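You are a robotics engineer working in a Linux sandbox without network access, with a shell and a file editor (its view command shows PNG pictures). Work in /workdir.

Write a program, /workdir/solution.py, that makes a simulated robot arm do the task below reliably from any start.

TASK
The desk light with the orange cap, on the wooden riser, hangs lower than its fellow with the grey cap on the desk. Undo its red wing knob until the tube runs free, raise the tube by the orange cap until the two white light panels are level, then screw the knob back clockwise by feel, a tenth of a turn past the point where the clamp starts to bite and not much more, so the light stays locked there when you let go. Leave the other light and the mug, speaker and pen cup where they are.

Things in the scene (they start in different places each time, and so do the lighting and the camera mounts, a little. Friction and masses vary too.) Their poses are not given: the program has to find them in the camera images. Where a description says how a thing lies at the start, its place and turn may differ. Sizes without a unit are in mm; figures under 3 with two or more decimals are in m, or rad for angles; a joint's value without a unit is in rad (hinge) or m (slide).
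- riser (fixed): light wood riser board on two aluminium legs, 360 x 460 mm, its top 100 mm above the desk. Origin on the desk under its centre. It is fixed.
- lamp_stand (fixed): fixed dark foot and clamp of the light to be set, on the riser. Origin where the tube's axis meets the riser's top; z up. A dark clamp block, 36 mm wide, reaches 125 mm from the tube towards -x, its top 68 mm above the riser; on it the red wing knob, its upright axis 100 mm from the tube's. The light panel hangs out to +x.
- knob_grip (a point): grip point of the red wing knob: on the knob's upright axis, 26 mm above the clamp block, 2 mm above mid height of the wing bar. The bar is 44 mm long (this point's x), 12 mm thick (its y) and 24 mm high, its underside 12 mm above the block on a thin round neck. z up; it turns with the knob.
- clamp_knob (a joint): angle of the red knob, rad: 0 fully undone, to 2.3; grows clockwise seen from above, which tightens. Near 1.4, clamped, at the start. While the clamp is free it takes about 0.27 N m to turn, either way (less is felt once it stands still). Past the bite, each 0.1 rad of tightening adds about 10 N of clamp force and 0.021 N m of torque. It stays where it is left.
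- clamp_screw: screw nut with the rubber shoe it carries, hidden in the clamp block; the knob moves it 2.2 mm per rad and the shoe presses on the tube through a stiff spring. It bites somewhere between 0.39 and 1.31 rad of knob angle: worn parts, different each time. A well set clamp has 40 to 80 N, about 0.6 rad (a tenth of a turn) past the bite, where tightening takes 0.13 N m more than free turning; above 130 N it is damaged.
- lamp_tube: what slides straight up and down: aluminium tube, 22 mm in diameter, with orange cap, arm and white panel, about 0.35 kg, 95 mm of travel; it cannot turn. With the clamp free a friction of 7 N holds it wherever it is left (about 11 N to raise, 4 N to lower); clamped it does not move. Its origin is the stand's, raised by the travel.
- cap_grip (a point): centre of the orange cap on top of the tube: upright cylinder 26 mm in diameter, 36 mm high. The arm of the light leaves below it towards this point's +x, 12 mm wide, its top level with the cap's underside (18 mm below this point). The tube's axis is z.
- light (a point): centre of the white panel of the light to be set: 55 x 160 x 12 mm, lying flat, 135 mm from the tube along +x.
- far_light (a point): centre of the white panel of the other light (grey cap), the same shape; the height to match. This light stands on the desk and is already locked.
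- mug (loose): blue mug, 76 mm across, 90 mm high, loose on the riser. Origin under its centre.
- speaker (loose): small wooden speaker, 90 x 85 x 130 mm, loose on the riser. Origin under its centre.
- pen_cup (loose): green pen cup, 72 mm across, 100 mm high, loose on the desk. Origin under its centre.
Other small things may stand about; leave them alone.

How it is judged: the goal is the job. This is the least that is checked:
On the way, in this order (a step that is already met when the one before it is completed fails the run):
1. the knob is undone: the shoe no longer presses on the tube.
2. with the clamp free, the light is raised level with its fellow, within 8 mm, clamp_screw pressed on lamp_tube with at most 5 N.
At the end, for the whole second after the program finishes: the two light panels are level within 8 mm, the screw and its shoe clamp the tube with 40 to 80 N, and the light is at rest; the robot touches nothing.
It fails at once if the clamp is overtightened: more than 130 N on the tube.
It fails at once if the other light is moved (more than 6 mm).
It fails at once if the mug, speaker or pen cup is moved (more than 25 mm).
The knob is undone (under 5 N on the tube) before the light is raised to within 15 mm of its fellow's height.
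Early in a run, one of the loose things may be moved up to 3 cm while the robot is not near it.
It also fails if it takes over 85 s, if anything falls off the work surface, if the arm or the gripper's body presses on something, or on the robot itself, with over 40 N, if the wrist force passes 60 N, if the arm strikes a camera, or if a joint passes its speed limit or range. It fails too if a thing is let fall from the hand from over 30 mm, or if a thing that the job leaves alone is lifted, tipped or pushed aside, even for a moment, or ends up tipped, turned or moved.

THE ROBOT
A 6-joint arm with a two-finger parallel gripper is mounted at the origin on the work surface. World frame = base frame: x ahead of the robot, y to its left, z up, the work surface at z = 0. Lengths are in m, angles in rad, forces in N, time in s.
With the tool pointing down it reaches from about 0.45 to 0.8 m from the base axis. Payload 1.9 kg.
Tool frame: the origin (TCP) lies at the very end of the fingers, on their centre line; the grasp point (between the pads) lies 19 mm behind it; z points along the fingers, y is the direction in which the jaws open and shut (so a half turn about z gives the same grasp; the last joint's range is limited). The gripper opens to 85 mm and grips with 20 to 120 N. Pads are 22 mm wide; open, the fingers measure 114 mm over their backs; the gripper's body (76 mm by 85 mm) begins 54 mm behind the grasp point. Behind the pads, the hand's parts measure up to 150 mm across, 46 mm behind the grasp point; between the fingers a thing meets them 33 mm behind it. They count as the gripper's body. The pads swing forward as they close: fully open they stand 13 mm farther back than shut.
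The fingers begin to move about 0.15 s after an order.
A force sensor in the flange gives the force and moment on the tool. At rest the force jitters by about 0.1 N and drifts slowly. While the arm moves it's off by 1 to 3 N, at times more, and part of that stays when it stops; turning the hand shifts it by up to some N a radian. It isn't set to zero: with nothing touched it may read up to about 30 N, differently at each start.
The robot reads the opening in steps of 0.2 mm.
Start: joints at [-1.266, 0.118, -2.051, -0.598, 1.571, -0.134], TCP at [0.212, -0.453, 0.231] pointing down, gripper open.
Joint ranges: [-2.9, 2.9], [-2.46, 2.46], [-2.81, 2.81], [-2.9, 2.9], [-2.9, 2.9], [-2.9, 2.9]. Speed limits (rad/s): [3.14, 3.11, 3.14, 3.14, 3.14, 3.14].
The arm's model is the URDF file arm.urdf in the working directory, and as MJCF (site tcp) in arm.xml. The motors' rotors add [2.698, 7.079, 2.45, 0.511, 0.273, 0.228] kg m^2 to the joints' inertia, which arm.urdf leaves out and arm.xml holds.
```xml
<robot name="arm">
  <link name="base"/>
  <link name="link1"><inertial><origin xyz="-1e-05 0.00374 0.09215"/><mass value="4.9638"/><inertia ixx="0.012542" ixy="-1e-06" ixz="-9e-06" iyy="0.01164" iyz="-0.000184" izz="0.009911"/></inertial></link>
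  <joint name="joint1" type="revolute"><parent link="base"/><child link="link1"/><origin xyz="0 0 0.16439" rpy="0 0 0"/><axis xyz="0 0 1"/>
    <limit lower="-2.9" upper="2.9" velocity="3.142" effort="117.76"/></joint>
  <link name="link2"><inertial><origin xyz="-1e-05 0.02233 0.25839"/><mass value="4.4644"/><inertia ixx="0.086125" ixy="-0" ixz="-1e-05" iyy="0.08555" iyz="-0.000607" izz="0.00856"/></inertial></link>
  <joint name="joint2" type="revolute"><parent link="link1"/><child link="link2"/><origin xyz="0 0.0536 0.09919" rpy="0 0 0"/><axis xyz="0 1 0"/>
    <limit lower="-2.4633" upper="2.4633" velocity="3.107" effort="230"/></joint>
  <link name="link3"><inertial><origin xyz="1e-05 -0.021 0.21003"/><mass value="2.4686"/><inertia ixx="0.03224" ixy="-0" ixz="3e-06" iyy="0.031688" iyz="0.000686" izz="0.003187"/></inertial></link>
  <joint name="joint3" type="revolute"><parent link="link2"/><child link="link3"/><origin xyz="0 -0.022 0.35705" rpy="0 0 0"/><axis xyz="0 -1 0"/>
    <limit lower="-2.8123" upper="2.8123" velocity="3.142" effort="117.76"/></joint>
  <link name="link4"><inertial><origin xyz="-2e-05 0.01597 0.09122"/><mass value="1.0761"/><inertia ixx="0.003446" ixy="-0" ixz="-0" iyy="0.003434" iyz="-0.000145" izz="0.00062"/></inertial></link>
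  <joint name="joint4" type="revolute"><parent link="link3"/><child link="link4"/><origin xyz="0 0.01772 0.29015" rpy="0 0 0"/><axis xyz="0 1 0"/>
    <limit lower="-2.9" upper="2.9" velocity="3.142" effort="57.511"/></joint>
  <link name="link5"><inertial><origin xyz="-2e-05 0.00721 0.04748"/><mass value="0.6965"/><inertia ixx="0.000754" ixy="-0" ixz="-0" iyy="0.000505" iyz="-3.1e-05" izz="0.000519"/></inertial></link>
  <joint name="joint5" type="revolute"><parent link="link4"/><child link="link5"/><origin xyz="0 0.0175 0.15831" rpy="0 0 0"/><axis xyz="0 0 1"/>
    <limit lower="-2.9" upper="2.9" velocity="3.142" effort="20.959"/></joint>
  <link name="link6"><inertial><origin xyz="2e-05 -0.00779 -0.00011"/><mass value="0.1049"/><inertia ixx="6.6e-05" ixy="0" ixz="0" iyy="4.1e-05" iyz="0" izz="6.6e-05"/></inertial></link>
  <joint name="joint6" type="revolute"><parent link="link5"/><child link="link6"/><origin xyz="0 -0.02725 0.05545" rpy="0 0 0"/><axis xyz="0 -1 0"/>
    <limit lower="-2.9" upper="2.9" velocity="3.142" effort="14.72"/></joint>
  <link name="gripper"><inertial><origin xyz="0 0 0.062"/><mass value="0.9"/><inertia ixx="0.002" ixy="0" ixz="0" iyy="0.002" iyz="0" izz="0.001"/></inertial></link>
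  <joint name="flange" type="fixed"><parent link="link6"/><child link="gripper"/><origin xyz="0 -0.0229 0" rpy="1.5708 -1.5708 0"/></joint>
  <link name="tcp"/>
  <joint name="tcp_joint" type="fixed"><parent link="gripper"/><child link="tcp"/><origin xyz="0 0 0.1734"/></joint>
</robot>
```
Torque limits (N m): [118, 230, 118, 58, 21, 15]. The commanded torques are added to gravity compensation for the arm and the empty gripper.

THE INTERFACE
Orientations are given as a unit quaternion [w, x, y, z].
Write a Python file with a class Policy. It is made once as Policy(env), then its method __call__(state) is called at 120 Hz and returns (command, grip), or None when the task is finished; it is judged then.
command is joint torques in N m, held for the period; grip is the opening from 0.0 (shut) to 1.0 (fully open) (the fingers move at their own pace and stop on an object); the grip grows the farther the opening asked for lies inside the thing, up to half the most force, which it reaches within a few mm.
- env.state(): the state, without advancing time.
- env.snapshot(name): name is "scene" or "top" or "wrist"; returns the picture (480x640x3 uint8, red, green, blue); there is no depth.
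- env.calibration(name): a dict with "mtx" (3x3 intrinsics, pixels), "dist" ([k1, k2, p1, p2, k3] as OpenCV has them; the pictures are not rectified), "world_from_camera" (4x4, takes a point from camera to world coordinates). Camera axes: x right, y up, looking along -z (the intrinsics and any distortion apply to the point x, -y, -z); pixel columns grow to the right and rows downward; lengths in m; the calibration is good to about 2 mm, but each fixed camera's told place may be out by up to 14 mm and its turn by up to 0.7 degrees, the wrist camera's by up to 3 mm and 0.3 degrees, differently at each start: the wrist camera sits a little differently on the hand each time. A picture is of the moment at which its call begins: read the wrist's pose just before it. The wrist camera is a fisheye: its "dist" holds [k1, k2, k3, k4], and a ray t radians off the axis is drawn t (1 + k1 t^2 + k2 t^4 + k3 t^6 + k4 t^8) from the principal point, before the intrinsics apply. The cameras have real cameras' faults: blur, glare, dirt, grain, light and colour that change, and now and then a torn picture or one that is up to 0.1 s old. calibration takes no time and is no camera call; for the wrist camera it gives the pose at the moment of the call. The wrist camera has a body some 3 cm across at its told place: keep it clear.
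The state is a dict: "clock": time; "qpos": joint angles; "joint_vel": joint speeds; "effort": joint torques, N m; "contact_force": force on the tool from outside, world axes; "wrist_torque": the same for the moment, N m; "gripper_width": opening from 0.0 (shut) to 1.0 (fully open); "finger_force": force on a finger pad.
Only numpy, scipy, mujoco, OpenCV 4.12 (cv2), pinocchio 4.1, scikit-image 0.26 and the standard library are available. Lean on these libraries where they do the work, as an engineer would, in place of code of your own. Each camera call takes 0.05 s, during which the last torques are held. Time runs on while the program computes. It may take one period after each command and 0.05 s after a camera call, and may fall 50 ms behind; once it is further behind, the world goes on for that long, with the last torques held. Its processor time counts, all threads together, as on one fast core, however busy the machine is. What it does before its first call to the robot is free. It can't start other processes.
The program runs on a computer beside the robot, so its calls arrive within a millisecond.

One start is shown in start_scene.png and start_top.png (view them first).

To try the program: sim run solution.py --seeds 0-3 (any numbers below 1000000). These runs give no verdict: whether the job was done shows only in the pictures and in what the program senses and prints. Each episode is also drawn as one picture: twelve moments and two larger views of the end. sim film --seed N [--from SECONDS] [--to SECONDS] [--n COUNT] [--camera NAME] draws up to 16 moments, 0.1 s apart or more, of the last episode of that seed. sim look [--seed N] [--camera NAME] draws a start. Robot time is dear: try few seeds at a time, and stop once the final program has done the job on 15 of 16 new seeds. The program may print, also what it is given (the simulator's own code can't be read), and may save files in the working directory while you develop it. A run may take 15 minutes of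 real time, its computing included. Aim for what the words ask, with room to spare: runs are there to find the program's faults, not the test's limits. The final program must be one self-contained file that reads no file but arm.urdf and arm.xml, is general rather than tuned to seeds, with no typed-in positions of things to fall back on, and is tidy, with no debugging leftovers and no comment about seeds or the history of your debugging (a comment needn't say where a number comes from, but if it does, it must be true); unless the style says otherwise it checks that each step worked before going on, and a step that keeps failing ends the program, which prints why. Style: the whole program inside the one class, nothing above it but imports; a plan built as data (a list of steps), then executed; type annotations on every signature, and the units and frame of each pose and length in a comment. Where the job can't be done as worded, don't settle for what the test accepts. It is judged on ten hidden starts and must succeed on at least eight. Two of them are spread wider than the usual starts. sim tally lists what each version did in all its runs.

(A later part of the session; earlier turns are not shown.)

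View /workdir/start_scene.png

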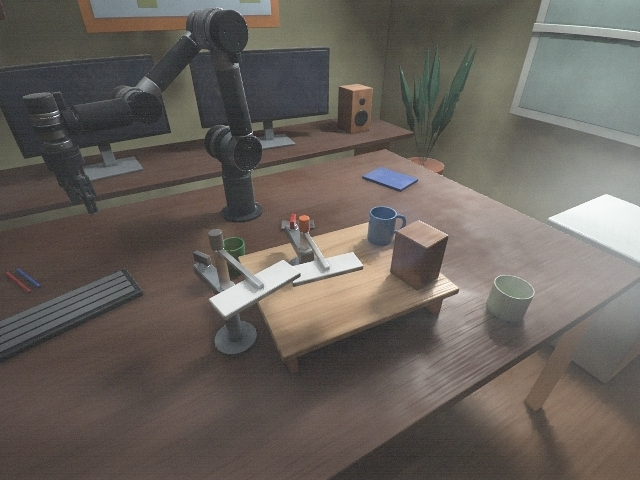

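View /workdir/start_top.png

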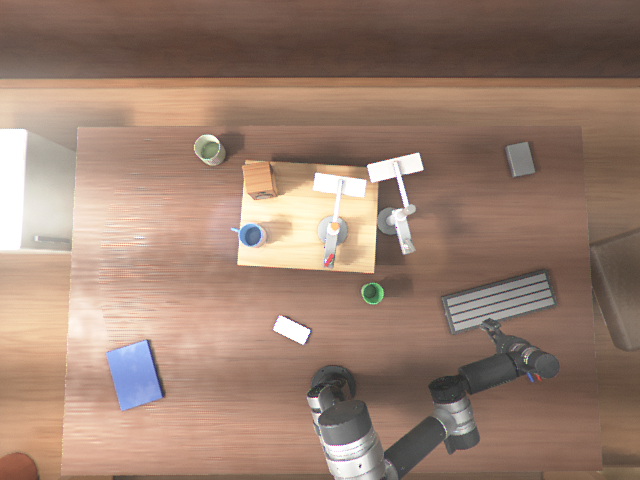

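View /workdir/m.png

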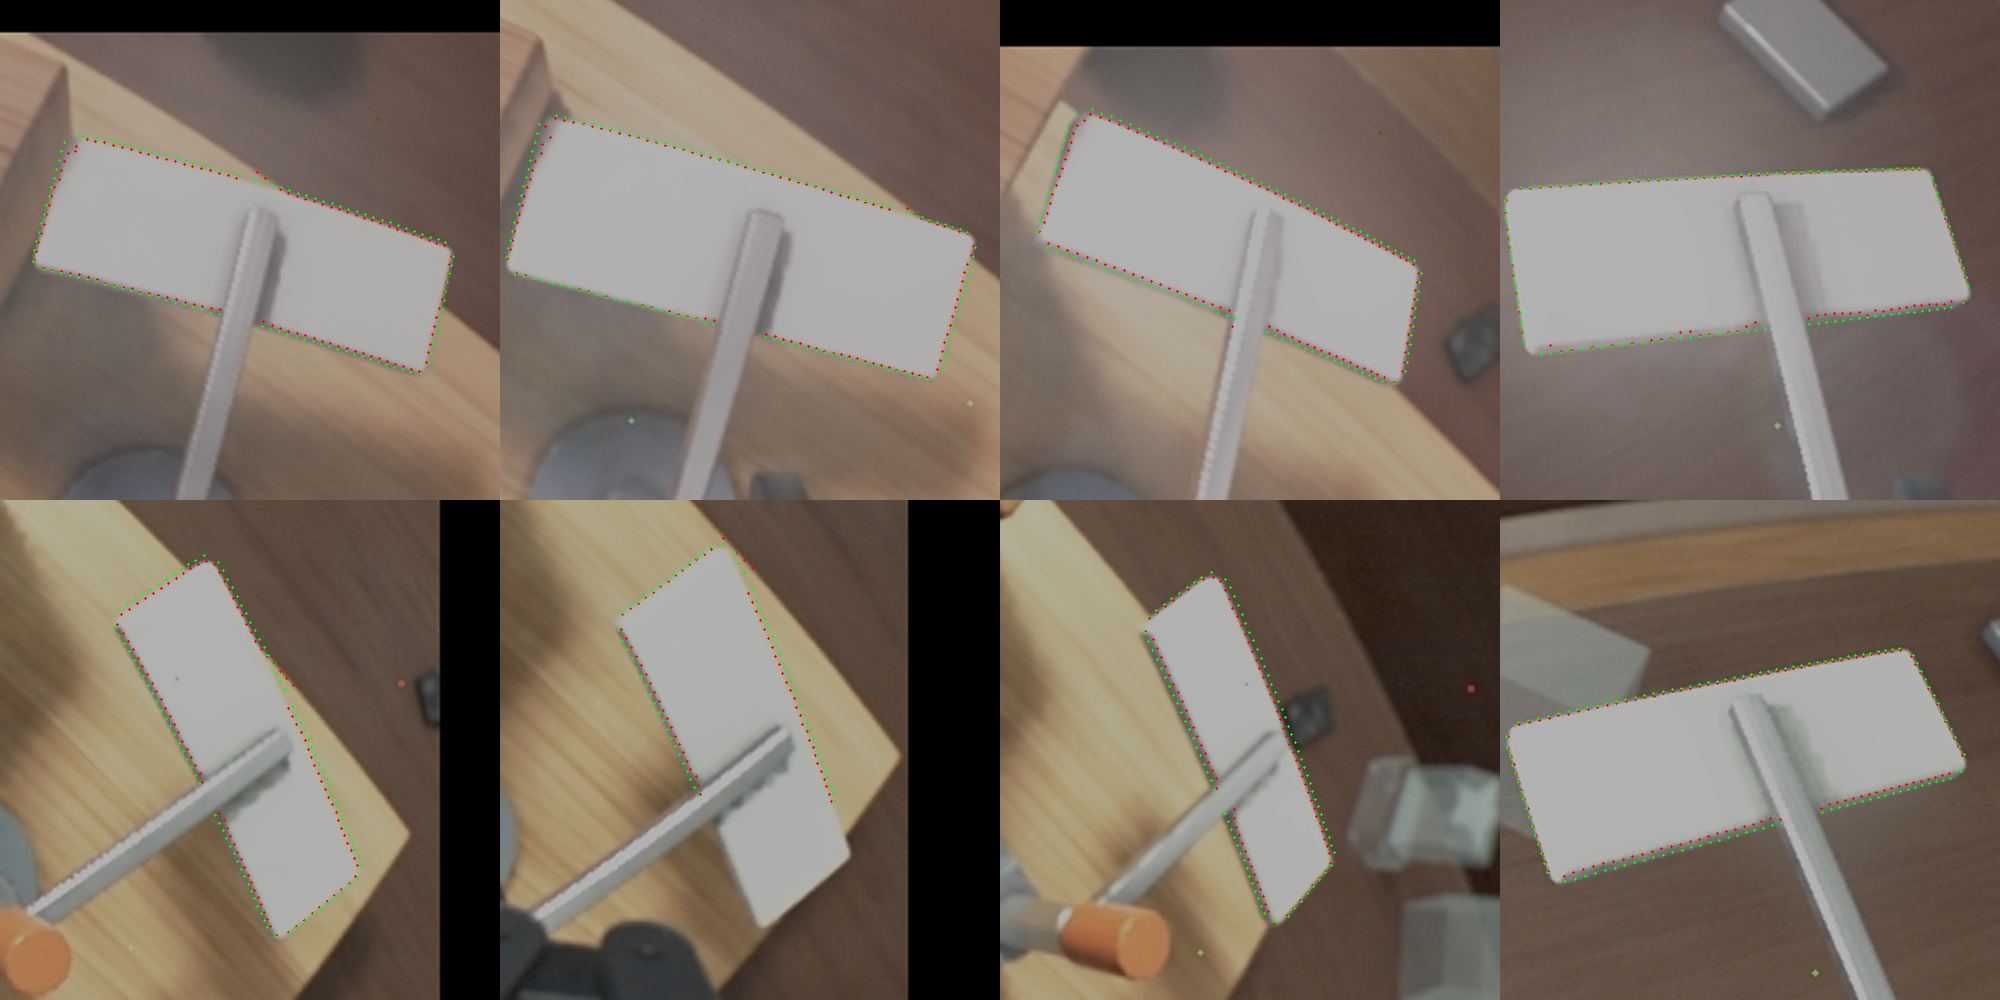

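```bash
cd /workdir; cat > solution.py <<'E'
from collections.abc import Callable, Iterator
from itertools import count, product
from typing import Any, NamedTuple

import cv2
import mujoco
import numpy as np
from scipy import ndimage, optimize, special


class Policy:
    """Undoes the desk light's clamp, raises the light level with its fellow, and clamps it again.

    Units are m, rad, s, N and N m. Unless a comment says otherwise, everything is in the world
    frame, and a yaw is anticlockwise about world z, seen from above.
    A "pose" is a 4x4 matrix, world from tool (or from camera), with its translation in m.
    A "place" is the [x, y, z, yaw] of an upright solid's centre, in m and rad, world frame.
    Actions are generators that yield once per control period.
    """

    class Failed(Exception):
        """A step did not work; the message says why."""

    class Step(NamedTuple):
        name: str
        action: Callable[[], Iterator[None]]
        tries: int

    class View(NamedTuple):
        image: np.ndarray  # RGB, float
        mtx: np.ndarray  # intrinsics, pixels
        dist: np.ndarray  # four coefficients for a fisheye, else five
        pose: np.ndarray  # world from camera, m

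    class Solid(NamedTuple):
        name: str
        size: tuple[float, float, float]  # m, along its own x, y, z
        rounding: float  # m, radius of its edges
        cylinder: bool
        white: bool  # white, or else red to orange

    # The lights.
    PANEL = Solid("light panel", (0.055, 0.160, 0.012), 0.003, False, True)
    KNOB = Solid("red knob", (0.044, 0.012, 0.024), 0.003, False, False)
    CAP = Solid("orange cap", (0.026, 0.026, 0.036), 0.001, True, False)
    KNOB_Z = 0.192  # m, world: middle of the wing bar, 24 mm over the block on the riser
    KNOB_TO_TUBE = 0.100  # m, along the lamp's x
    TUBE_TO_PANEL = 0.135  # m, along the lamp's x
    CAP_OVER_PANEL = 0.032  # m, world z, centre to centre; measured in wrist pictures
    TRAVEL = 0.095  # m, of the tube along world z
    LEVEL_AIM = 0.003  # m, world z: a larger difference between the panels is corrected
    LEVEL_LIMIT = 0.008  # m, world z

    # The clamp. Knob angles are in rad, clockwise from fully undone.
    START_ANGLE = 1.4
    MOST_ANGLE = 1.98  # a little more than the latest bite plus PAST_BITE
    PAST_BITE = 0.6
    TORQUE_SLOPE = 0.21  # N m per rad past the bite
    JAM_TORQUE = 0.6  # N m

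    # The robot.
    PERIOD = 1 / 120  # s
    BANDWIDTH = np.array([25.0, 25.0, 28.0, 35.0, 35.0, 40.0])  # rad/s, per joint
    FRICTION = np.array([4.5, 6.5, 3.8, 1.8, 0.7, 0.55])  # N m, per joint, fed forward
    FULL_OPENING = 0.085  # m, between the pads
    CLEAR_Z = 0.42  # m, world: the TCP travels at least this high, above both lights
    VIEW_HEIGHT = 0.28  # m, world z: wrist camera over a panel being measured
    BUMP_FORCE = 25.0  # N

    def __init__(self, env: Any) -> None:
        cv2.setNumThreads(1)
        self.env = env
        self.model = mujoco.MjModel.from_xml_path("arm.xml")
        self.model.opt.gravity[:] = 0  # the robot compensates gravity itself
        self.data = mujoco.MjData(self.model)
        self.state = env.state()
        self.start_q = np.array(self.state["qpos"])  # rad
        self.q = self.start_q.copy()  # rad, joint reference
        self.last_q = self.q.copy()  # rad
        self.last_speed = np.zeros(6)  # rad/s
        self.error_sum = np.zeros(6)  # rad s
        self.coasting = False  # no torque: joint friction holds the arm still
        self.opening = self.FULL_OPENING  # m, asked of the gripper
        self.release_opening = self.FULL_OPENING  # m, that frees what is held
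        # Tool from wrist camera, m.
        self.camera_mount = (np.linalg.inv(self._tool_pose(self.q))
                             @ env.calibration("wrist")["world_from_camera"])

        self.fixed_views: list[Policy.View] = []
        self.tried: list[np.ndarray] = []  # world x, y (m) of candidates already visited
        self.knob = self.cap = self.panel = self.far_panel = np.full(4, np.nan)  # places
        self.knob_angle = self.START_ANGLE
        self.undone_yaw = np.nan  # rad, world: the hand's yaw on the knob at knob angle 0
        self.tare = np.zeros((1, 4))  # polynomials in knob angle: force x, y, z, moment z
        self.zero = np.zeros(4)  # N and N m, world: what is left of the offset after the tare

        self.plan = [
            self.Step("find the light to be set", self._find_lamp, 3),
            self.Step("measure the other light", self._measure_far_light, 3),
            self.Step("measure the light to be set", self._measure_light, 2),
            self.Step("locate the knob and the cap", self._locate_grips, 2),
            self.Step("tare the force sensor", self._tare_sensor, 2),
            self.Step("undo the knob", self._undo_knob, 2),
            self.Step("raise the light", self._raise_light, 3),
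            self.Step("tighten the knob", self._tighten_knob, 2),
            self.Step("check the result", self._check_result, 2),
        ]
        self.execution = self._execute()

    def __call__(self, state: dict[str, Any]) -> tuple[np.ndarray, float] | None:
        self.state = state
        try:
            next(self.execution)
        except StopIteration:
            return None
        return self._torques(), self.opening / self.FULL_OPENING

    def _execute(self) -> Iterator[None]:
        """Runs the plan. After a failure the hand backs off and the step is tried again."""
        for step in self.plan:
            for attempt in range(1, step.tries + 1):
                try:
                    yield from step.action()
                    break
                except self.Failed as reason:
                    print(f"{step.name}, try {attempt} of {step.tries}: {reason}")
                try:
                    yield from self._let_go()
                    yield from self._rise(self.CLEAR_Z)
                except self.Failed as reason:
                    print(f"stopped: could not back off: {reason}")
                    return
            else:
                print(f"stopped: could not {step.name}")
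                return
        print(f"done after {self.state['clock']:.1f} s")

    # ---------------------------------------------------------------- steps

    def _find_lamp(self) -> Iterator[None]:
        """Finds the knob in the fixed cameras, then knob and panel with the wrist camera."""
        self.fixed_views = []
        for camera in ("top", "scene"):
            self.fixed_views.append((yield from self._photograph(camera)))
        rough = self._next_candidate(self.KNOB, self.KNOB_Z)
        outward = self._bearing(rough)
        middle = rough[:3] + 0.08 * self._heading(outward)
        yield from self._travel(self._viewing_pose(middle + [0, 0, 0.39], middle, outward))
        view = yield from self._photograph("wrist")
        self.knob = self._locate(view, self.KNOB, rough, 0.06)

        # The panel lies on a circle about the knob and faces away from it.
        radius = self.KNOB_TO_TUBE + self.TUBE_TO_PANEL
        tint = self._tint(view, self.PANEL)
        best = -np.inf
        for z in self.KNOB_Z + np.arange(0, 0.06, 0.015):
            for yaw in outward + np.arange(-2.0, 2.0, 0.04):
                place = np.r_[self.knob[:2] + radius * self._heading(yaw)[:2], z, yaw]
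                contrast = self._contrast(view, tint, self.PANEL, place)
                if contrast > best:
                    best, self.panel = contrast, place
        self.panel = self._fit([view], self.PANEL, self.panel)
        self.tried = [self.panel[:2]]

    def _measure_far_light(self) -> Iterator[None]:
        rough = self._next_candidate(self.PANEL, self.panel[2] + 0.6 * self.TRAVEL)
        self.far_panel = yield from self._measure_panel(rough, 0.05)
        if not 0 < self.far_panel[2] - self.panel[2] < self.TRAVEL + 0.02:
            raise self.Failed(f"a panel {self.far_panel[2]:.3f} m high cannot be matched")

    def _measure_light(self) -> Iterator[None]:
        self.panel = yield from self._measure_panel(self.panel, 0.02)
        print(f"panel heights: {self.panel[2]:.4f} m, other light {self.far_panel[2]:.4f} m")

    def _locate_grips(self) -> Iterator[None]:
        """Looks twice, with the hand turned nearly opposite ways so that mount errors cancel."""
        cap = self.panel.copy()
        cap[:3] += [0, 0, self.CAP_OVER_PANEL] - self.TUBE_TO_PANEL * self._heading(cap[3])
        self.cap = cap
        self.undone_yaw = self._choose_knob_grip()
        outward = self._bearing(self.knob)
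        side = np.sign(self._wrap(self._hand_yaw(self.START_ANGLE / 2) - outward))
        middle = np.r_[(self.knob[:2] + cap[:2]) / 2, cap[2]]
        knobs, caps = [], []
        for up in (outward - 1.3 * side, outward + 1.3 * side):
            aim = middle - 0.025 * self._heading(up)
            yield from self._move_joints(self._viewing_pose(middle + [0, 0, 0.25], aim, up))
            view = yield from self._photograph("wrist")
            knobs.append(self._locate(view, self.KNOB, self.knob, 0.02))
            caps.append(self._locate(view, self.CAP, cap, 0.02))
        knob, cap = np.mean(knobs, axis=0), np.mean(caps, axis=0)
        spacing = np.linalg.norm(cap[:2] - knob[:2])  # m
        if abs(spacing - self.KNOB_TO_TUBE) > 0.005:
            raise self.Failed(f"knob and cap seem to be {spacing:.3f} m apart")
        self.knob, self.cap = knob, cap
        self.undone_yaw = self._choose_knob_grip()

    def _tare_sensor(self) -> Iterator[None]:
        """The sensor's offset changes as the hand turns: records it in the air above the knob."""
        above = np.r_[self.knob[:2], self.cap[2] + 0.04]  # m, world, TCP
        yield from self._move_joints(self._down_pose(above, self._hand_yaw(-0.05)))
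        yield from self._wait(0.2)
        angles, readings = [], []
        for _ in self._move_line(self._down_pose(above, self._hand_yaw(self.MOST_ANGLE)), 3.5):
            angles.append(self._hand_angle())
            readings.append(self._raw_wrench())
            yield
        self.tare = np.polyfit(angles, readings, 4)
        scatter = np.std(np.polyval(self.tare[:, 3], angles) - np.array(readings)[:, 3])  # N m
        if scatter > 0.03:
            raise self.Failed(f"the moment scatters by {scatter:.3f} N m with nothing touched")

    def _undo_knob(self) -> Iterator[None]:
        yield from self._grip_knob()
        self.undo_record = []
        for torque in self._turn_knob(-0.5, -0.1):
            self.undo_record.append((self.knob_angle, torque))
            if abs(torque) > self.JAM_TORQUE:
                break
            yield
        print("undone at", self.knob_angle)
        yield from self._wait(0.1)
        yield from self._let_go()

    def _raise_light(self) -> Iterator[None]:
        """Moves the cap by the measured difference in height, then measures the panel again."""
        rise = self.far_panel[2] - self.panel[2]  # m, world z
        if abs(rise) > self.LEVEL_AIM:
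            # The fingertips stay 7 mm above the cap's underside, and so above the light's arm.
            tip = np.r_[self.cap[:2], self.panel[2] + self.CAP_OVER_PANEL - 0.011]  # m, world
            yield from self._grip(self._down_pose(tip, self.panel[3]), self.CAP.size[0])
            yield from self._slide_tube(rise)
            yield from self._let_go()
        yield from self._measure_light()
        self._require_level(self.LEVEL_AIM)

    def _tighten_knob(self) -> Iterator[None]:
        """Turns clockwise until the torque has been climbing for a tenth of a turn."""
        yield from self._grip_knob()
        start = self.knob_angle
        angles, torques = [], []
        bite = np.inf
        for torque in self._turn_knob(0.4, self.MOST_ANGLE):
            if self.knob_angle > start + 0.12:
                angles.append(self.knob_angle)
                torques.append(torque)
            if len(angles) > 100 and len(angles) % 6 == 0:
                bite, extra = self._fit_bite(np.array(angles), np.array(torques))
            if self.knob_angle >= bite + self.PAST_BITE or torque > self.JAM_TORQUE:
                break
            yield
        print("bite", bite, extra, self.knob_angle)
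        yield from self._wait(0.2)
        yield from self._let_go()

    def _check_result(self) -> Iterator[None]:
        yield from self._measure_light()
        self._require_level(self.LEVEL_LIMIT)
        yield from self._wait(0.3)

    def _require_level(self, tolerance: float) -> None:
        """tolerance: m, world z."""
        gap = self.panel[2] - self.far_panel[2]
        if abs(gap) > tolerance:
            raise self.Failed(f"the panel is {1000 * gap:+.1f} mm from level")

    # ---------------------------------------------------------------- knob and tube

    def _choose_knob_grip(self) -> float:
        """Returns the hand's yaw (rad, world) on the knob when that is fully undone.

        The bar is held by its ends. Held by its flats, either the wrist camera would sweep through
        the raised cap, or the last joint through its limit. Of the two ways round, this takes the
        one within the joint's range that keeps the camera farther from the cap.
        """
        angles = np.linspace(-0.05, self.MOST_ANGLE, 12)
        choices = []
        for side in (-1, 1):
            undone_yaw = self.knob[3] + side * np.pi / 2 + self.START_ANGLE
            poses = [self._down_pose(self.knob[:3], undone_yaw - angle) for angle in angles]
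            solutions = [self._solve(pose) for pose in poses]
            if any(q is None for q in solutions) or np.any(np.diff(np.array(solutions)[:, 5]) < 0):
                continue
            cameras = np.array([(pose @ self.camera_mount)[:2, 3] for pose in poses])  # m, world
            choices.append((np.linalg.norm(cameras - self.cap[:2], axis=1).min(), undone_yaw))
        if not choices:
            raise self.Failed("the wrist cannot make the whole turn of the knob")
        return max(choices)[1]

    def _hand_yaw(self, knob_angle: float) -> float:
        """The yaw (rad, world) of the hand that holds the knob at this angle."""
        return self.undone_yaw - knob_angle

    def _hand_angle(self) -> float:
        """The knob angle (rad) that goes with the hand's present yaw."""
        yaw = self._bearing(self._tool_pose(self.state["qpos"])[:3, 0])
        return 1 + self._wrap(self._hand_yaw(1) - yaw)

    def _grip_knob(self) -> Iterator[None]:
        tip = np.r_[self.knob[:2], self.KNOB_Z - 0.015]  # m, world: 9 mm above the clamp block
        yield from self._grip(self._down_pose(tip, self._hand_yaw(self.knob_angle)),
                              self.KNOB.size[0])

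    def _turn_knob(self, speed: float, limit: float) -> Iterator[float]:
        """Turns the held knob at `speed` (rad/s, clockwise) as far as knob angle `limit` (rad).

        Yields the clockwise torque on the knob (N m) once per period.
        """
        tip = self._tool_pose(self.q)[:3, 3]  # m, world
        for tick in count(1):
            if (limit - self.knob_angle) * speed <= 0:
                return
            self.knob_angle += speed * min(1, tick / 20) * self.PERIOD
            wrench = self._wrench()
            if np.linalg.norm(wrench[:3]) > self.BUMP_FORCE:
                raise self.Failed("the hand binds on the knob")
            tip += self._give(wrench[:3])
            self._track(self._down_pose(tip, self._hand_yaw(self.knob_angle)))
            yield wrench[3]

    def _fit_bite(self, angles: np.ndarray, torques: np.ndarray) -> tuple[float, float]:
        """Fits a flat torque (N m) that climbs from some knob angle (rad) on."""
        bites = np.arange(angles[0], angles[-1], 0.01)
        past = np.maximum(angles - bites[:, None], 0)
        best = np.argmin(np.var(torques - self.TORQUE_SLOPE * past, axis=1))
        slope = np.polyfit(past[best], torques, 1)[0]
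        return bites[best], slope * past[best, -1]

    def _slide_tube(self, rise: float) -> Iterator[None]:
        """Moves the held cap by `rise` (m, world z), giving way sideways."""
        pose = self._tool_pose(self.q)
        start_z, panel_z = pose[2, 3], self.panel[2]
        for share in self._ease(0.6 + abs(rise) / 0.04):
            force = self._wrench()[:3]
            if np.linalg.norm(force) > self.BUMP_FORCE:
                raise self.Failed("the tube does not run free")
            pose[:2, 3] += self._give(force)[:2]
            pose[2, 3] = start_z + share * rise
            self.panel[2] = panel_z + share * rise
            self._track(pose)
            yield
        yield from self._wait(0.3)

    def _grip(self, pose: np.ndarray, width: float) -> Iterator[None]:
        """Comes down to `pose` and closes softly on a thing `width` (m) across."""
        self.opening = self.release_opening = width + 0.018
        above = pose.copy()
        above[2, 3] = self.panel[2] + self.CAP_OVER_PANEL + 0.045  # m, world: clear of the cap
        yield from self._rise(above[2, 3])
        yield from self._move_joints(above)
        yield from self._move_line(pose, 0.5 + (above[2, 3] - pose[2, 3]) / 0.15, 12.0)
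        yield from self._wait(0.2)
        yield from self._zero_sensor()
        pose = pose.copy()
        for opening in np.r_[np.linspace(width + 0.008, width - 0.012, 120), np.zeros(50)]:
            self.opening = opening
            pose[:2, 3] += self._give(self._wrench()[:3])[:2]
            self._track(pose)
            yield
        held = self.state["gripper_width"] * self.FULL_OPENING  # m
        if abs(held - width) > 0.004 or self.state["finger_force"] < 15:
            raise self.Failed(f"the fingers closed to {held:.3f} m on a thing of {width:.3f} m")

    def _let_go(self) -> Iterator[None]:
        """Opens the fingers and lifts them clear of the cap."""
        self.opening = self.release_opening
        yield from self._wait(0.55)
        yield from self._rise(self.panel[2] + self.CAP_OVER_PANEL + 0.045)
        self.opening = self.release_opening = self.FULL_OPENING

    # ---------------------------------------------------------------- force sensing

    def _raw_wrench(self) -> np.ndarray:
        """Force (N) and moment about z (N m) on the tool, world axes, with the sensor's offset."""
        return np.r_[self.state["contact_force"], self.state["wrist_torque"][2]]

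    def _wrench(self) -> np.ndarray:
        """As _raw_wrench, less the offset."""
        angle = np.clip(self._hand_angle(), 0, self.MOST_ANGLE)
        return self._raw_wrench() - np.polyval(self.tare, angle) - self.zero

    def _zero_sensor(self) -> Iterator[None]:
        readings = []
        for _ in self._wait(0.2):
            readings.append(self._wrench())
            yield
        self.zero = self.zero + np.mean(readings, axis=0)

    def _give(self, force: np.ndarray) -> np.ndarray:
        """How far (m, world) the hand gives way to `force` (N, world) in one period."""
        excess = force - np.clip(force, -1.5, 1.5)
        return np.clip(excess / 2500, -0.01, 0.01) * self.PERIOD

    # ---------------------------------------------------------------- vision

    def _photograph(self, camera: str) -> Iterator[None]:
        """Returns a View: the median of three pictures, taken with the arm at rest."""
        yield from self._wait(0.15)
        self.coasting = True
        yield from self._wait(0.12)
        calibration = self.env.calibration(camera)
        a, b, c = (self.env.snapshot(camera) for _ in range(3))
        self.coasting = False
        median = np.maximum(np.minimum(a, b), np.minimum(np.maximum(a, b), c))
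        return self.View(cv2.GaussianBlur(median.astype(np.float32), (0, 0), 0.8),
                         np.array(calibration["mtx"]), np.array(calibration["dist"]),
                         np.array(calibration["world_from_camera"]))

    def _measure_panel(self, rough: np.ndarray, reach: float) -> Iterator[None]:
        """Returns the place of the panel that lies within `reach` (m) of the place `rough`.

        Both panels are seen from the same three points above them, so that the camera's errors
        drop out of the difference in height.
        """
        yield from self._travel(self._panel_viewing_pose(rough, 0.0))
        views = [(yield from self._photograph("wrist"))]
        place = self._locate(views[0], self.PANEL, rough, reach, (-0.03, -0.015, 0, 0.015, 0.03))
        for offset in (-0.07, 0.07):
            yield from self._move_joints(self._panel_viewing_pose(place, offset))
            views.append((yield from self._photograph("wrist")))
        return self._fit(views, self.PANEL, place)

    def _panel_viewing_pose(self, place: np.ndarray, offset: float) -> np.ndarray:
        """The tool pose for a look at a panel from `offset` (m) along the panel's y."""
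        eye = place[:3] + offset * self._heading(place[3] + np.pi / 2) + [0, 0, self.VIEW_HEIGHT]
        return self._viewing_pose(eye, place[:3] - 0.02 * self._heading(place[3]), place[3])

    def _viewing_pose(self, eye: np.ndarray, aim: np.ndarray, up: float) -> np.ndarray:
        """The tool pose with the wrist camera at `eye`, looking at `aim` (both m, world).

        The picture's top is towards the yaw `up`. An eye out of reach is drawn towards the base.
        """
        for pull in np.arange(0, 0.2, 0.02):
            camera = np.eye(4)
            camera[:3, 3] = eye - pull * self._heading(self._bearing(eye))
            back = camera[:3, 3] - aim
            right = np.cross(self._heading(up), back)
            axes = np.c_[right, np.cross(back, right), back]
            camera[:3, :3] = axes / np.linalg.norm(axes, axis=0)
            pose = camera @ np.linalg.inv(self.camera_mount)
            if self._solve(pose) is not None:
                return pose
        raise self.Failed("the viewpoint is out of reach")

    def _next_candidate(self, solid: Solid, z: float) -> np.ndarray:
        """The likeliest place of `solid` at height `z` (m, world) that has not been visited yet."""
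        cell = 0.004  # m
        grid = self._grid(np.array([0.6, 0.0]), 0.45, 0.8, cell)  # m, world: ahead of the robot
        (top, yaws), (scene, _) = (self._match(view, solid, grid, z, cell)
                                   for view in self.fixed_views)
        # The slanting scene camera is too far out to place a thing, but it backs the top one up.
        score = top + 0.6 * ndimage.uniform_filter(ndimage.maximum_filter(scene, 21), 9)
        distance = np.linalg.norm(grid, axis=2)
        score[(grid[..., 0] < 0.2) | (distance < 0.3) | (distance > 1.0)] = -np.inf
        for spot in self.tried:
            score[np.linalg.norm(grid - spot, axis=2) < 0.7 * max(solid.size)] = -np.inf
        best = np.unravel_index(np.argmax(score), score.shape)
        self.tried.append(grid[best])
        return np.r_[grid[best], z, self._nearest_yaw(yaws[best], self._bearing(grid[best]))]

    def _locate(self, view: View, solid: Solid, rough: np.ndarray, reach: float,
                lifts: tuple[float, ...] = (0.0,)) -> np.ndarray:
        """The place of `solid` within `reach` (m) of `rough`, tried at `lifts` (m, world z) from it."""
        cell = 0.003 if solid.white else 0.0015  # m
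        span = reach + 0.7 * max(solid.size)
        grid = self._grid(rough[:2], span, span, cell)
        matches = [self._match(view, solid, grid, rough[2] + lift, cell) for lift in lifts]
        scores = np.array([score for score, _ in matches])
        scores[:, np.linalg.norm(grid - rough[:2], axis=2) > reach] = -np.inf
        level, row, column = np.unravel_index(np.argmax(scores), scores.shape)
        yaw = self._nearest_yaw(matches[level][1][row, column], rough[3])
        return self._fit([view], solid, np.r_[grid[row, column], rough[2] + lifts[level], yaw])

    def _match(self, view: View, solid: Solid, grid: np.ndarray, z: float,
               cell: float) -> tuple[np.ndarray, np.ndarray]:
        """How well `solid` stands out at each point of `grid` at height `z`, and at which yaw.

        grid: x, y in m, world, spaced by `cell` (m). z: m, world.
        """
        points = np.c_[grid.reshape(-1, 2), np.full(grid.size // 2, z)]
        pixels = self._project(view, points).reshape(grid.shape).astype(np.float32)
        tint = self._tint(view, solid)
        if solid is self.KNOB:  # red, but not the orange of the cap or of wood
            tint = np.maximum(tint - np.abs(view.image[..., 1] - view.image[..., 2]), 0)
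        plan = cv2.remap(tint, pixels, None, cv2.INTER_LINEAR, borderMode=cv2.BORDER_REPLICATE)
        span = cell * np.ceil(0.7 * max(solid.size) / cell)
        patch = self._grid(np.zeros(2), span, span, cell)
        yaws = np.zeros(1) if solid.cylinder else np.arange(0, np.pi, np.pi / 16)
        scores = []
        for yaw in yaws:
            axes = np.c_[self._heading(yaw), self._heading(yaw + np.pi / 2)][:2]
            outside = np.max(np.abs(patch @ axes) - np.array(solid.size[:2]) / 2, axis=2)  # m
            body, rim = outside < 0, (outside >= 0) & (outside < 0.01)
            kernel = (body / body.sum() - rim / rim.sum()).astype(np.float32)
            scores.append(cv2.filter2D(plan, -1, kernel))
        return np.max(scores, axis=0), yaws[np.argmax(scores, axis=0)]

    def _contrast(self, view: View, tint: np.ndarray, solid: Solid, place: np.ndarray) -> float:
        """By how much `tint` is stronger just inside the outline of `solid` at `place` than outside."""
        corners = np.array([[-1, -1], [1, -1], [1, 1], [-1, 1]])
        ring = np.linspace(corners, np.roll(corners, 1, axis=0), 8).reshape(-1, 2)
        means = []
        for margin in (-0.007, 0.007):  # m
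            points = np.c_[ring * (np.array(solid.size[:2]) / 2 + margin), np.zeros(len(ring))]
            means.append(self._sample(tint, self._project(view, self._put(points, place))).mean())
        return means[0] - means[1]

    def _fit(self, views: list[View], solid: Solid, place: np.ndarray) -> np.ndarray:
        """Refines `place` until the outline of `solid` lies on the edges in all views.

        Only a panel's height is fitted; knob and cap keep the height they are given.
        """
        tints = [self._tint(view, solid) for view in views]
        # The unknowns: the place, and by how many pixels blur and shading move all edges outwards.
        start = np.r_[place, 0.0]
        prior = np.array([0, 0, 0 if solid.white else 1e5, 100 if solid.cylinder else 0, 1.0])

        def misfit(x: np.ndarray) -> np.ndarray:
            gaps = [np.sum((self._project(view, self._put(points, x)) - found) * normals, axis=1)
                    for view, (points, normals, found) in zip(views, edges)]
            return np.r_[np.concatenate(gaps) + x[4], prior * (x - start)]

        x = start
        for window in (12, 7, 4, 3):  # pixels
            searches = [self._find_edges(view, tint, solid, x, window)
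                        for view, tint in zip(views, tints)]
            edges = [edge for edge, _ in searches]
            if min(len(points) for points, _, _ in edges) < 10:
                raise self.Failed(f"the {solid.name} is not to be seen")
            result = optimize.least_squares(misfit, x, loss="soft_l1", f_scale=window / 8,
                                            x_scale=[1e-3, 1e-3, 1e-3, 1e-2, 1], max_nfev=12)
            x = result.x
        share = np.sum(np.abs(result.fun[:-5]) < 1.5) / sum(sought for _, sought in searches)
        self.share = share, x[4]
        if share < 0.55:
            raise self.Failed(f"only {share:.0%} of the {solid.name}'s outline fits the picture")
        return x[:4]

    def _find_edges(self, view: View, tint: np.ndarray, solid: Solid, place: np.ndarray,
                    window: float) -> tuple[tuple[np.ndarray, np.ndarray, np.ndarray], int]:
        """Looks for the edge of `solid` up to `window` pixels to either side of its outline.

        Returns, where there is one: the outline's points (m, solid's frame, without the rounding),
        its outward normals and the pixels at which the points are seen; and how many were sought.
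        """
        corners = self._corners(solid)
        seen = self._to_camera(view, self._put(corners, place))
        hull = cv2.convexHull((seen[:, :2] / seen[:, 2:]).astype(np.float32),
                              returnPoints=False).ravel()
        points, directions = [], []
        for a, b in zip(corners[hull], corners[np.roll(hull, 1)]):
            # A panel's sides may be lit or dark, so only the edges of its top can be trusted.
            if solid.white and min(a[2], b[2]) < 0:
                continue
            number = int(np.ceil(np.linalg.norm(b - a) / 0.003))
            points += [a + (b - a) * (i + 0.5) / number for i in range(number)]
            directions += [b - a] * number
        points = np.array(points)
        world = self._put(points, place)
        pixels = self._project(view, world)
        along = self._project(view, self._put(points + 0.01 * np.array(directions), place)) - pixels
        normals = along[:, ::-1] * [1, -1] / np.linalg.norm(along, axis=1, keepdims=True)
        centre = self._project(view, place[None, :3])
        normals *= np.sign(np.sum((pixels - centre) * normals, axis=1, keepdims=True))
        rounding = solid.rounding * view.mtx[0, 0] / np.linalg.norm(world - view.pose[:3, 3], axis=1)
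        offsets = np.arange(-window, window + 0.1, 0.25)
        lines = pixels[:, None] + (offsets + rounding[:, None])[..., None] * normals[:, None]
        fall = -4 * ndimage.gaussian_filter1d(self._sample(tint, lines), 2, order=1, mode="nearest")
        peak = np.argmax(fall, axis=1)
        good = (fall.max(axis=1) > 2) & (peak > 2) & (peak < len(offsets) - 3)
        found = pixels + offsets[peak, None] * normals
        return (points[good], normals[good], found[good]), len(points)

    @staticmethod
    def _corners(solid: Solid) -> np.ndarray:
        """The corners (m, solid's frame) of `solid` with its rounding peeled off."""
        half = np.array(solid.size) / 2 - solid.rounding
        if solid.cylinder:
            turns = np.linspace(0, 2 * np.pi, 32, endpoint=False)
            return half * [[np.cos(turn), np.sin(turn), z] for turn in turns for z in (-1, 1)]
        return half * list(product((-1, 1), repeat=3))

    @staticmethod
    def _tint(view: View, solid: Solid) -> np.ndarray:
        """A one-channel picture in which `solid` is brighter than what lies around it."""
        red, green, blue = cv2.split(view.image)
        return np.minimum(np.minimum(red, green), blue) if solid.white else red - green

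    @staticmethod
    def _sample(tint: np.ndarray, pixels: np.ndarray) -> np.ndarray:
        return ndimage.map_coordinates(tint, [pixels[..., 1], pixels[..., 0]], order=1, mode="nearest")

    @staticmethod
    def _to_camera(view: View, points: np.ndarray) -> np.ndarray:
        """Points (m) from the world to OpenCV's camera frame: x right, y down, z ahead."""
        return (points - view.pose[:3, 3]) @ view.pose[:3, :3] * [1, -1, -1]

    def _project(self, view: View, points: np.ndarray) -> np.ndarray:
        """The pixels at which `points` (m, world) are seen."""
        seen = self._to_camera(view, points)
        rays = seen[:, :2] / np.maximum(seen[:, 2:], 0.01)
        if len(view.dist) == 4:
            return cv2.fisheye.distortPoints(rays[None], view.mtx, view.dist)[0]
        rays = np.c_[np.clip(rays, -1.1, 1.1), np.ones(len(rays))]  # the lens model folds beyond
        return cv2.projectPoints(rays, np.zeros(3), np.zeros(3), view.mtx, view.dist)[0][:, 0]

    # ---------------------------------------------------------------- geometry

    @staticmethod
    def _grid(centre: np.ndarray, span_x: float, span_y: float, cell: float) -> np.ndarray:
        """Points (x, y) `cell` apart, up to the spans from `centre`; all in m, in centre's frame."""
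        xs, ys = (np.arange(-span, span + cell / 2, cell) for span in (span_x, span_y))
        return centre + np.stack(np.meshgrid(xs, ys, indexing="ij"), axis=2)

    def _put(self, points: np.ndarray, place: np.ndarray) -> np.ndarray:
        """Points (m) from the frame of a solid at `place` to the world."""
        cos, sin, _ = self._heading(place[3])
        return points @ np.array([[cos, sin, 0], [-sin, cos, 0], [0, 0, 1]]) + place[:3]

    def _down_pose(self, tip: np.ndarray, yaw: float) -> np.ndarray:
        """The tool pose pointing down, its TCP at `tip` (m, world) and its x towards `yaw`."""
        pose = np.eye(4)
        pose[:3] = np.c_[self._heading(yaw), self._heading(yaw - np.pi / 2), [0, 0, -1], tip]
        return pose

    @staticmethod
    def _heading(yaw: float) -> np.ndarray:
        return np.array([np.cos(yaw), np.sin(yaw), 0.0])

    @staticmethod
    def _bearing(vector: np.ndarray) -> float:
        return float(np.arctan2(vector[1], vector[0]))

    @staticmethod
    def _wrap(angle: float) -> float:
        return (angle + np.pi) % (2 * np.pi) - np.pi

    def _nearest_yaw(self, yaw: float, wanted: float) -> float:
        """Of `yaw` and its half turns, the nearest to `wanted`."""
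        return wanted + self._wrap(2 * (yaw - wanted)) / 2

    # ---------------------------------------------------------------- motion

    def _wait(self, seconds: float) -> Iterator[None]:
        for _ in range(round(seconds / self.PERIOD)):
            yield

    def _ease(self, seconds: float) -> np.ndarray:
        """A minimum-jerk ramp from 0 to 1, one value per period."""
        return special.betainc(3, 3, np.linspace(0, 1, round(seconds / self.PERIOD) + 1)[1:])

    def _travel(self, pose: np.ndarray) -> Iterator[None]:
        """Goes to the tool pose; by way of CLEAR_Z if it is far enough to pass another light."""
        if np.linalg.norm(pose[:2, 3] - self._tool_pose(self.q)[:2, 3]) > 0.16:
            yield from self._rise(self.CLEAR_Z)
            above = pose.copy()
            above[2, 3] = self.CLEAR_Z
            if pose[2, 3] < self.CLEAR_Z - 0.04 and self._solve(above) is not None:
                yield from self._move_joints(above)
        yield from self._move_joints(pose)

    def _rise(self, z: float) -> Iterator[None]:
        """Lifts the TCP straight up to `z` (m, world), or as near to it as the arm reaches."""
        pose = self._tool_pose(self.q)
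        start_z = pose[2, 3]
        if not z > start_z:
            return
        for pose[2, 3] in np.arange(z, start_z + 0.005, -0.01):
            if self._solve(pose) is not None:
                yield from self._move_line(pose, 0.4 + (pose[2, 3] - start_z) / 0.3)
                return

    def _move_joints(self, pose: np.ndarray) -> Iterator[None]:
        """Goes to the tool pose along a straight line in joint space."""
        start, goal = self.q, self._solve(pose)
        if goal is None:
            raise self.Failed("the pose is out of reach")
        sweep = np.abs(goal - start).max()  # rad
        free_force = self._raw_wrench()[:3]
        for share in self._ease(max(0.5, 0.85 * sweep, np.sqrt(1.1 * sweep))):
            self._guard(free_force, self.BUMP_FORCE)
            self.q = start + share * (goal - start)
            yield

    def _move_line(self, goal: np.ndarray, seconds: float,
                   most_force: float = BUMP_FORCE) -> Iterator[None]:
        """Takes the TCP straight to the tool pose `goal`, unless it meets `most_force` (N)."""
        start = self._tool_pose(self.q)
        turn = cv2.Rodrigues(goal[:3, :3] @ start[:3, :3].T)[0]
        free_force = self._raw_wrench()[:3]
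        for share in self._ease(seconds):
            self._guard(free_force, most_force)
            pose = start + share * (goal - start)
            pose[:3, :3] = cv2.Rodrigues(share * turn)[0] @ start[:3, :3]
            self._track(pose)
            yield

    def _guard(self, free_force: np.ndarray, most_force: float) -> None:
        """Fails if the force on the tool is more than `most_force` (N) from `free_force` (world)."""
        if np.linalg.norm(self._raw_wrench()[:3] - free_force) > most_force:
            raise self.Failed("the hand ran into something")

    def _track(self, pose: np.ndarray) -> None:
        """Sets the joint reference to a tool pose close to the present one."""
        q = self._refine(pose, self.q)
        if q is None:
            raise self.Failed("the path leaves the arm's reach")
        self.q = q

    def _solve(self, pose: np.ndarray) -> np.ndarray | None:
        """Joint angles (rad) for a tool pose, elbow and wrist as at the start; None if there are none."""
        guess = self.start_q.copy()
        guess[0] = self._bearing(pose[:3, 3])
        guess[5] = self._wrap(guess[0] - self._bearing(pose[:3, 0]))
        q = self._refine(pose, guess)
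        return q if q is not None and q[2] < -0.45 else None  # the elbow stays bent

    def _refine(self, pose: np.ndarray, q: np.ndarray) -> np.ndarray | None:
        """Newton's method from joint angles `q` (rad) to a tool pose, within the joints' ranges."""
        jacobian = np.zeros((6, 6))
        for _ in range(40):
            now = self._tool_pose(q)
            error = np.r_[pose[:3, 3] - now[:3, 3],
                          cv2.Rodrigues(pose[:3, :3] @ now[:3, :3].T)[0].ravel()]
            mujoco.mj_comPos(self.model, self.data)
            mujoco.mj_jacSite(self.model, self.data, jacobian[:3], jacobian[3:], 0)
            step = np.linalg.solve(jacobian.T @ jacobian + 1e-6 * np.eye(6), jacobian.T @ error)
            q = q + step / max(1, np.abs(step).max() / 0.3)
            if np.abs(error).max() < 1e-4:
                return q if np.all(np.abs(q) < self.model.jnt_range[:, 1] - 0.04) else None
        return None

    def _tool_pose(self, q: np.ndarray) -> np.ndarray:
        self.data.qpos[:] = q
        mujoco.mj_kinematics(self.model, self.data)
        pose = np.eye(4)
        pose[:3] = np.c_[self.data.site_xmat[0].reshape(3, 3), self.data.site_xpos[0]]
        return pose

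    def _torques(self) -> np.ndarray:
        """Computed-torque PID control (N m) towards the joint reference."""
        speed = (self.q - self.last_q) / self.PERIOD
        acceleration = np.clip((speed - self.last_speed) / self.PERIOD, -8, 8)
        self.last_q, self.last_speed = self.q, speed
        if self.coasting:
            self.error_sum[:] = 0
            return np.zeros(6)
        state = self.env.state()  # a camera call may have made self.state stale
        error = self.q - state["qpos"]
        self.error_sum = np.clip(self.error_sum + error * self.PERIOD, -0.003, 0.003)
        self.data.qpos[:], self.data.qvel[:] = state["qpos"], speed
        self.data.qacc[:] = (acceleration + self.BANDWIDTH ** 2 * (error + 4 * self.error_sum)
                             + 1.8 * self.BANDWIDTH * (speed - state["joint_vel"]))
        mujoco.mj_inverse(self.model, self.data)
        return self.data.qfrc_inverse + self.FRICTION * np.tanh(speed / 0.01)
E
cat > dev/wrap.py <<'E'


import pickle, time
_Base = Policy
class Policy(_Base):
    def __init__(s, env):
        np.set_printoptions(precision=4, suppress=True, linewidth=200)
        s.L=[]; s.V=[]; s.ev=[]; s.phase=0; s.turning=0
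        super().__init__(env)
        def wrap(i,st):
            def f():
                s.phase=i; print('t=%.1f %s'%(s.state['clock'],st.name)) if VERBOSE else 0
                yield from st.action()
            return st._replace(action=f)
        s.plan[:]=[wrap(i,st) for i,st in enumerate(s.plan)]
    def _photograph(s,c):
        v=yield from super()._photograph(c)
        s.V.append(dict(cam=c,phase=s.phase,image=v.image.astype(np.uint8),mtx=v.mtx,dist=v.dist,pose=v.pose,fits=[]))
        return v
    def _fit(s,views,solid,place):
        r=super()._fit(views,solid,place)
        s.V[-1]['fits'].append((solid.name,len(views),place.copy(),r.copy()))
        if VERBOSE: print('   fit',solid.name,len(views),r,getattr(s,'share',''))
        return r
    def _turn_knob(s,speed,*a):
        for x in super()._turn_knob(speed,*a):
            s.turning=np.sign(speed); yield x
    def __call__(s,st):
        s.turning=0
        r=super().__call__(st)
        if r is None:
            pickle.dump(dict(L=np.array(s.L),V=s.V,knob=s.knob,cap=s.cap,panel=s.panel,far=s.far_panel,mount=s.camera_mount),open('data/r_%d.pkl'%(time.time()*1000),'wb')); return r
        w=s._wrench() if np.isfinite(s.undone_yaw) else np.zeros(4)
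        s.L.append(np.r_[st['clock'],s.phase,s.turning,s.knob_angle,w,st['effort'][5],r[0][5],st['gripper_width']*85,st['finger_force'],s._tool_pose(st['qpos'])[:3,3],s._tool_pose(s.q)[:3,3],st['qpos'],s.q,st['contact_force'],st['wrist_torque']])
        return r
E
cat > dev/go.sh <<'E'
cd /workdir; (cat solution.py; echo "VERBOSE=${2:-1}"; cat dev/wrap.py) > dev/dbg.py; sim run dev/dbg.py --seeds $1
E
python - <<'E'
import pickle,glob,numpy as np,cv2,time
from solution import Policy
np.set_printoptions(precision=4,suppress=True,linewidth=200)
for f in sorted(glob.glob('data/c_*')):
    D=pickle.load(open(f,'rb'))
    class Env:
        def state(s): return dict(qpos=D['pics'][0]['q'])
        def calibration(s,n): return dict(world_from_camera=np.eye(4))
    P=Policy(Env()); w=D['pics'][-1]; P.camera_mount=np.linalg.inv(P._tool_pose(w['q']))@w['cal']['world_from_camera']
    V={p['tag']:P.View(cv2.GaussianBlur(p['img'].astype(np.float32),(0,0),.8),p['cal']['mtx'],p['cal']['dist'],p['cal']['world_from_camera']) for p in D['pics']}
    P.fixed_views=[V['top'],V['scene']]; t=time.time()
    k=P._next_candidate(P.KNOB,P.KNOB_Z); print(k,time.time()-t); t=time.time()
    print(P._locate(V['l0'],P.KNOB,k,.06),P.share,time.time()-t)
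    P.tried=[]; fp=[P._next_candidate(P.PANEL,.265) for i in range(3)]; print(fp); t=time.time()
    print(P._locate(V['far0'],P.PANEL,fp[0],.05,(-.03,-.015,0,.015,.03)),P.share,time.time()-t)
    P.knob=P._locate(V['l3'],P.KNOB,k,.06); print(P.knob,P.share)
    P.cap=np.r_[P.knob[:2]+.1*P._heading(P.knob[3]+.4)[:2],.24,0]
    print(P._choose_knob_grip()-P.knob[3]-1.4, P._locate(V['l3'],P.CAP,P.cap,.02),P.share)
E
```

```text
[ 0.422   0.26    0.192  -0.1963] 0.1935722827911377
[ 0.4072  0.2549  0.192  -0.1044] (np.float64(1.0), np.float64(-0.318863772170773)) 0.029100656509399414
[array([ 0.626 , -0.404 ,  0.265 , -0.3927]), array([ 0.774 , -0.044 ,  0.265 , -1.5708]), array([0.59  , 0.092 , 0.265 , 1.5708])]
[ 0.6139 -0.4064  0.2741 -0.3469] (np.float64(0.9710144927536232), np.float64(-0.38548190214395567)) 0.1256730556488037
[ 0.407   0.2549  0.192  -0.1038] (np.float64(1.0), np.float64(-0.41049400429823835))
-1.5707963267948966 [0.5024 0.2849 0.24   0.0005] (np.float64(0.9285714285714286), np.float64(-1.2954037743598763))
[ 0.322  0.304  0.192 -0.589] 0.15603160858154297
[ 0.3365  0.3029  0.192  -0.603 ] (np.float64(1.0), np.float64(-0.13011410380568164)) 0.02957296371459961
[array([ 0.678, -0.272,  0.265,  0.   ]), array([ 0.598,  0.152,  0.265, -0.   ]), array([ 0.758 , -0.048 ,  0.265 , -1.5708])]
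[ 0.6842 -0.2743  0.2693  0.0097] (np.float64(1.0), np.float64(4.3687251237197716e-05)) 0.12285971641540527
[ 0.3362  0.3029  0.192  -0.6026] (np.float64(1.0), np.float64(-0.23933238205452728))
1.5707963267948966 [ 0.4338  0.2818  0.24   -0.0001] (np.float64(0.9821428571428571), np.float64(-0.9911803276813673))
[ 0.418   0.16    0.192  -1.1781] 0.14352703094482422
[ 0.4037  0.1583  0.192  -1.1684] (np.float64(1.0), np.float64(-0.3217992089245866)) 0.028981924057006836
[array([ 0.69  , -0.34  ,  0.265 , -0.1963]), array([ 0.578 ,  0.    ,  0.265 , -0.7854]), array([ 0.434 ,  0.272 ,  0.265 , -0.3927])]
[ 0.6806 -0.3472  0.2436 -0.2815] (np.float64(0.9782608695652174), np.float64(-0.19719263040391205)) 0.12700486183166504
[ 0.4035  0.1581  0.192  -1.1716] (np.float64(1.0), np.float64(-0.4535944339980738))
1.5707963267948966 [0.4744 0.0881 0.24   0.0002] (np.float64(1.0), np.float64(-0.1911343112221445))
```

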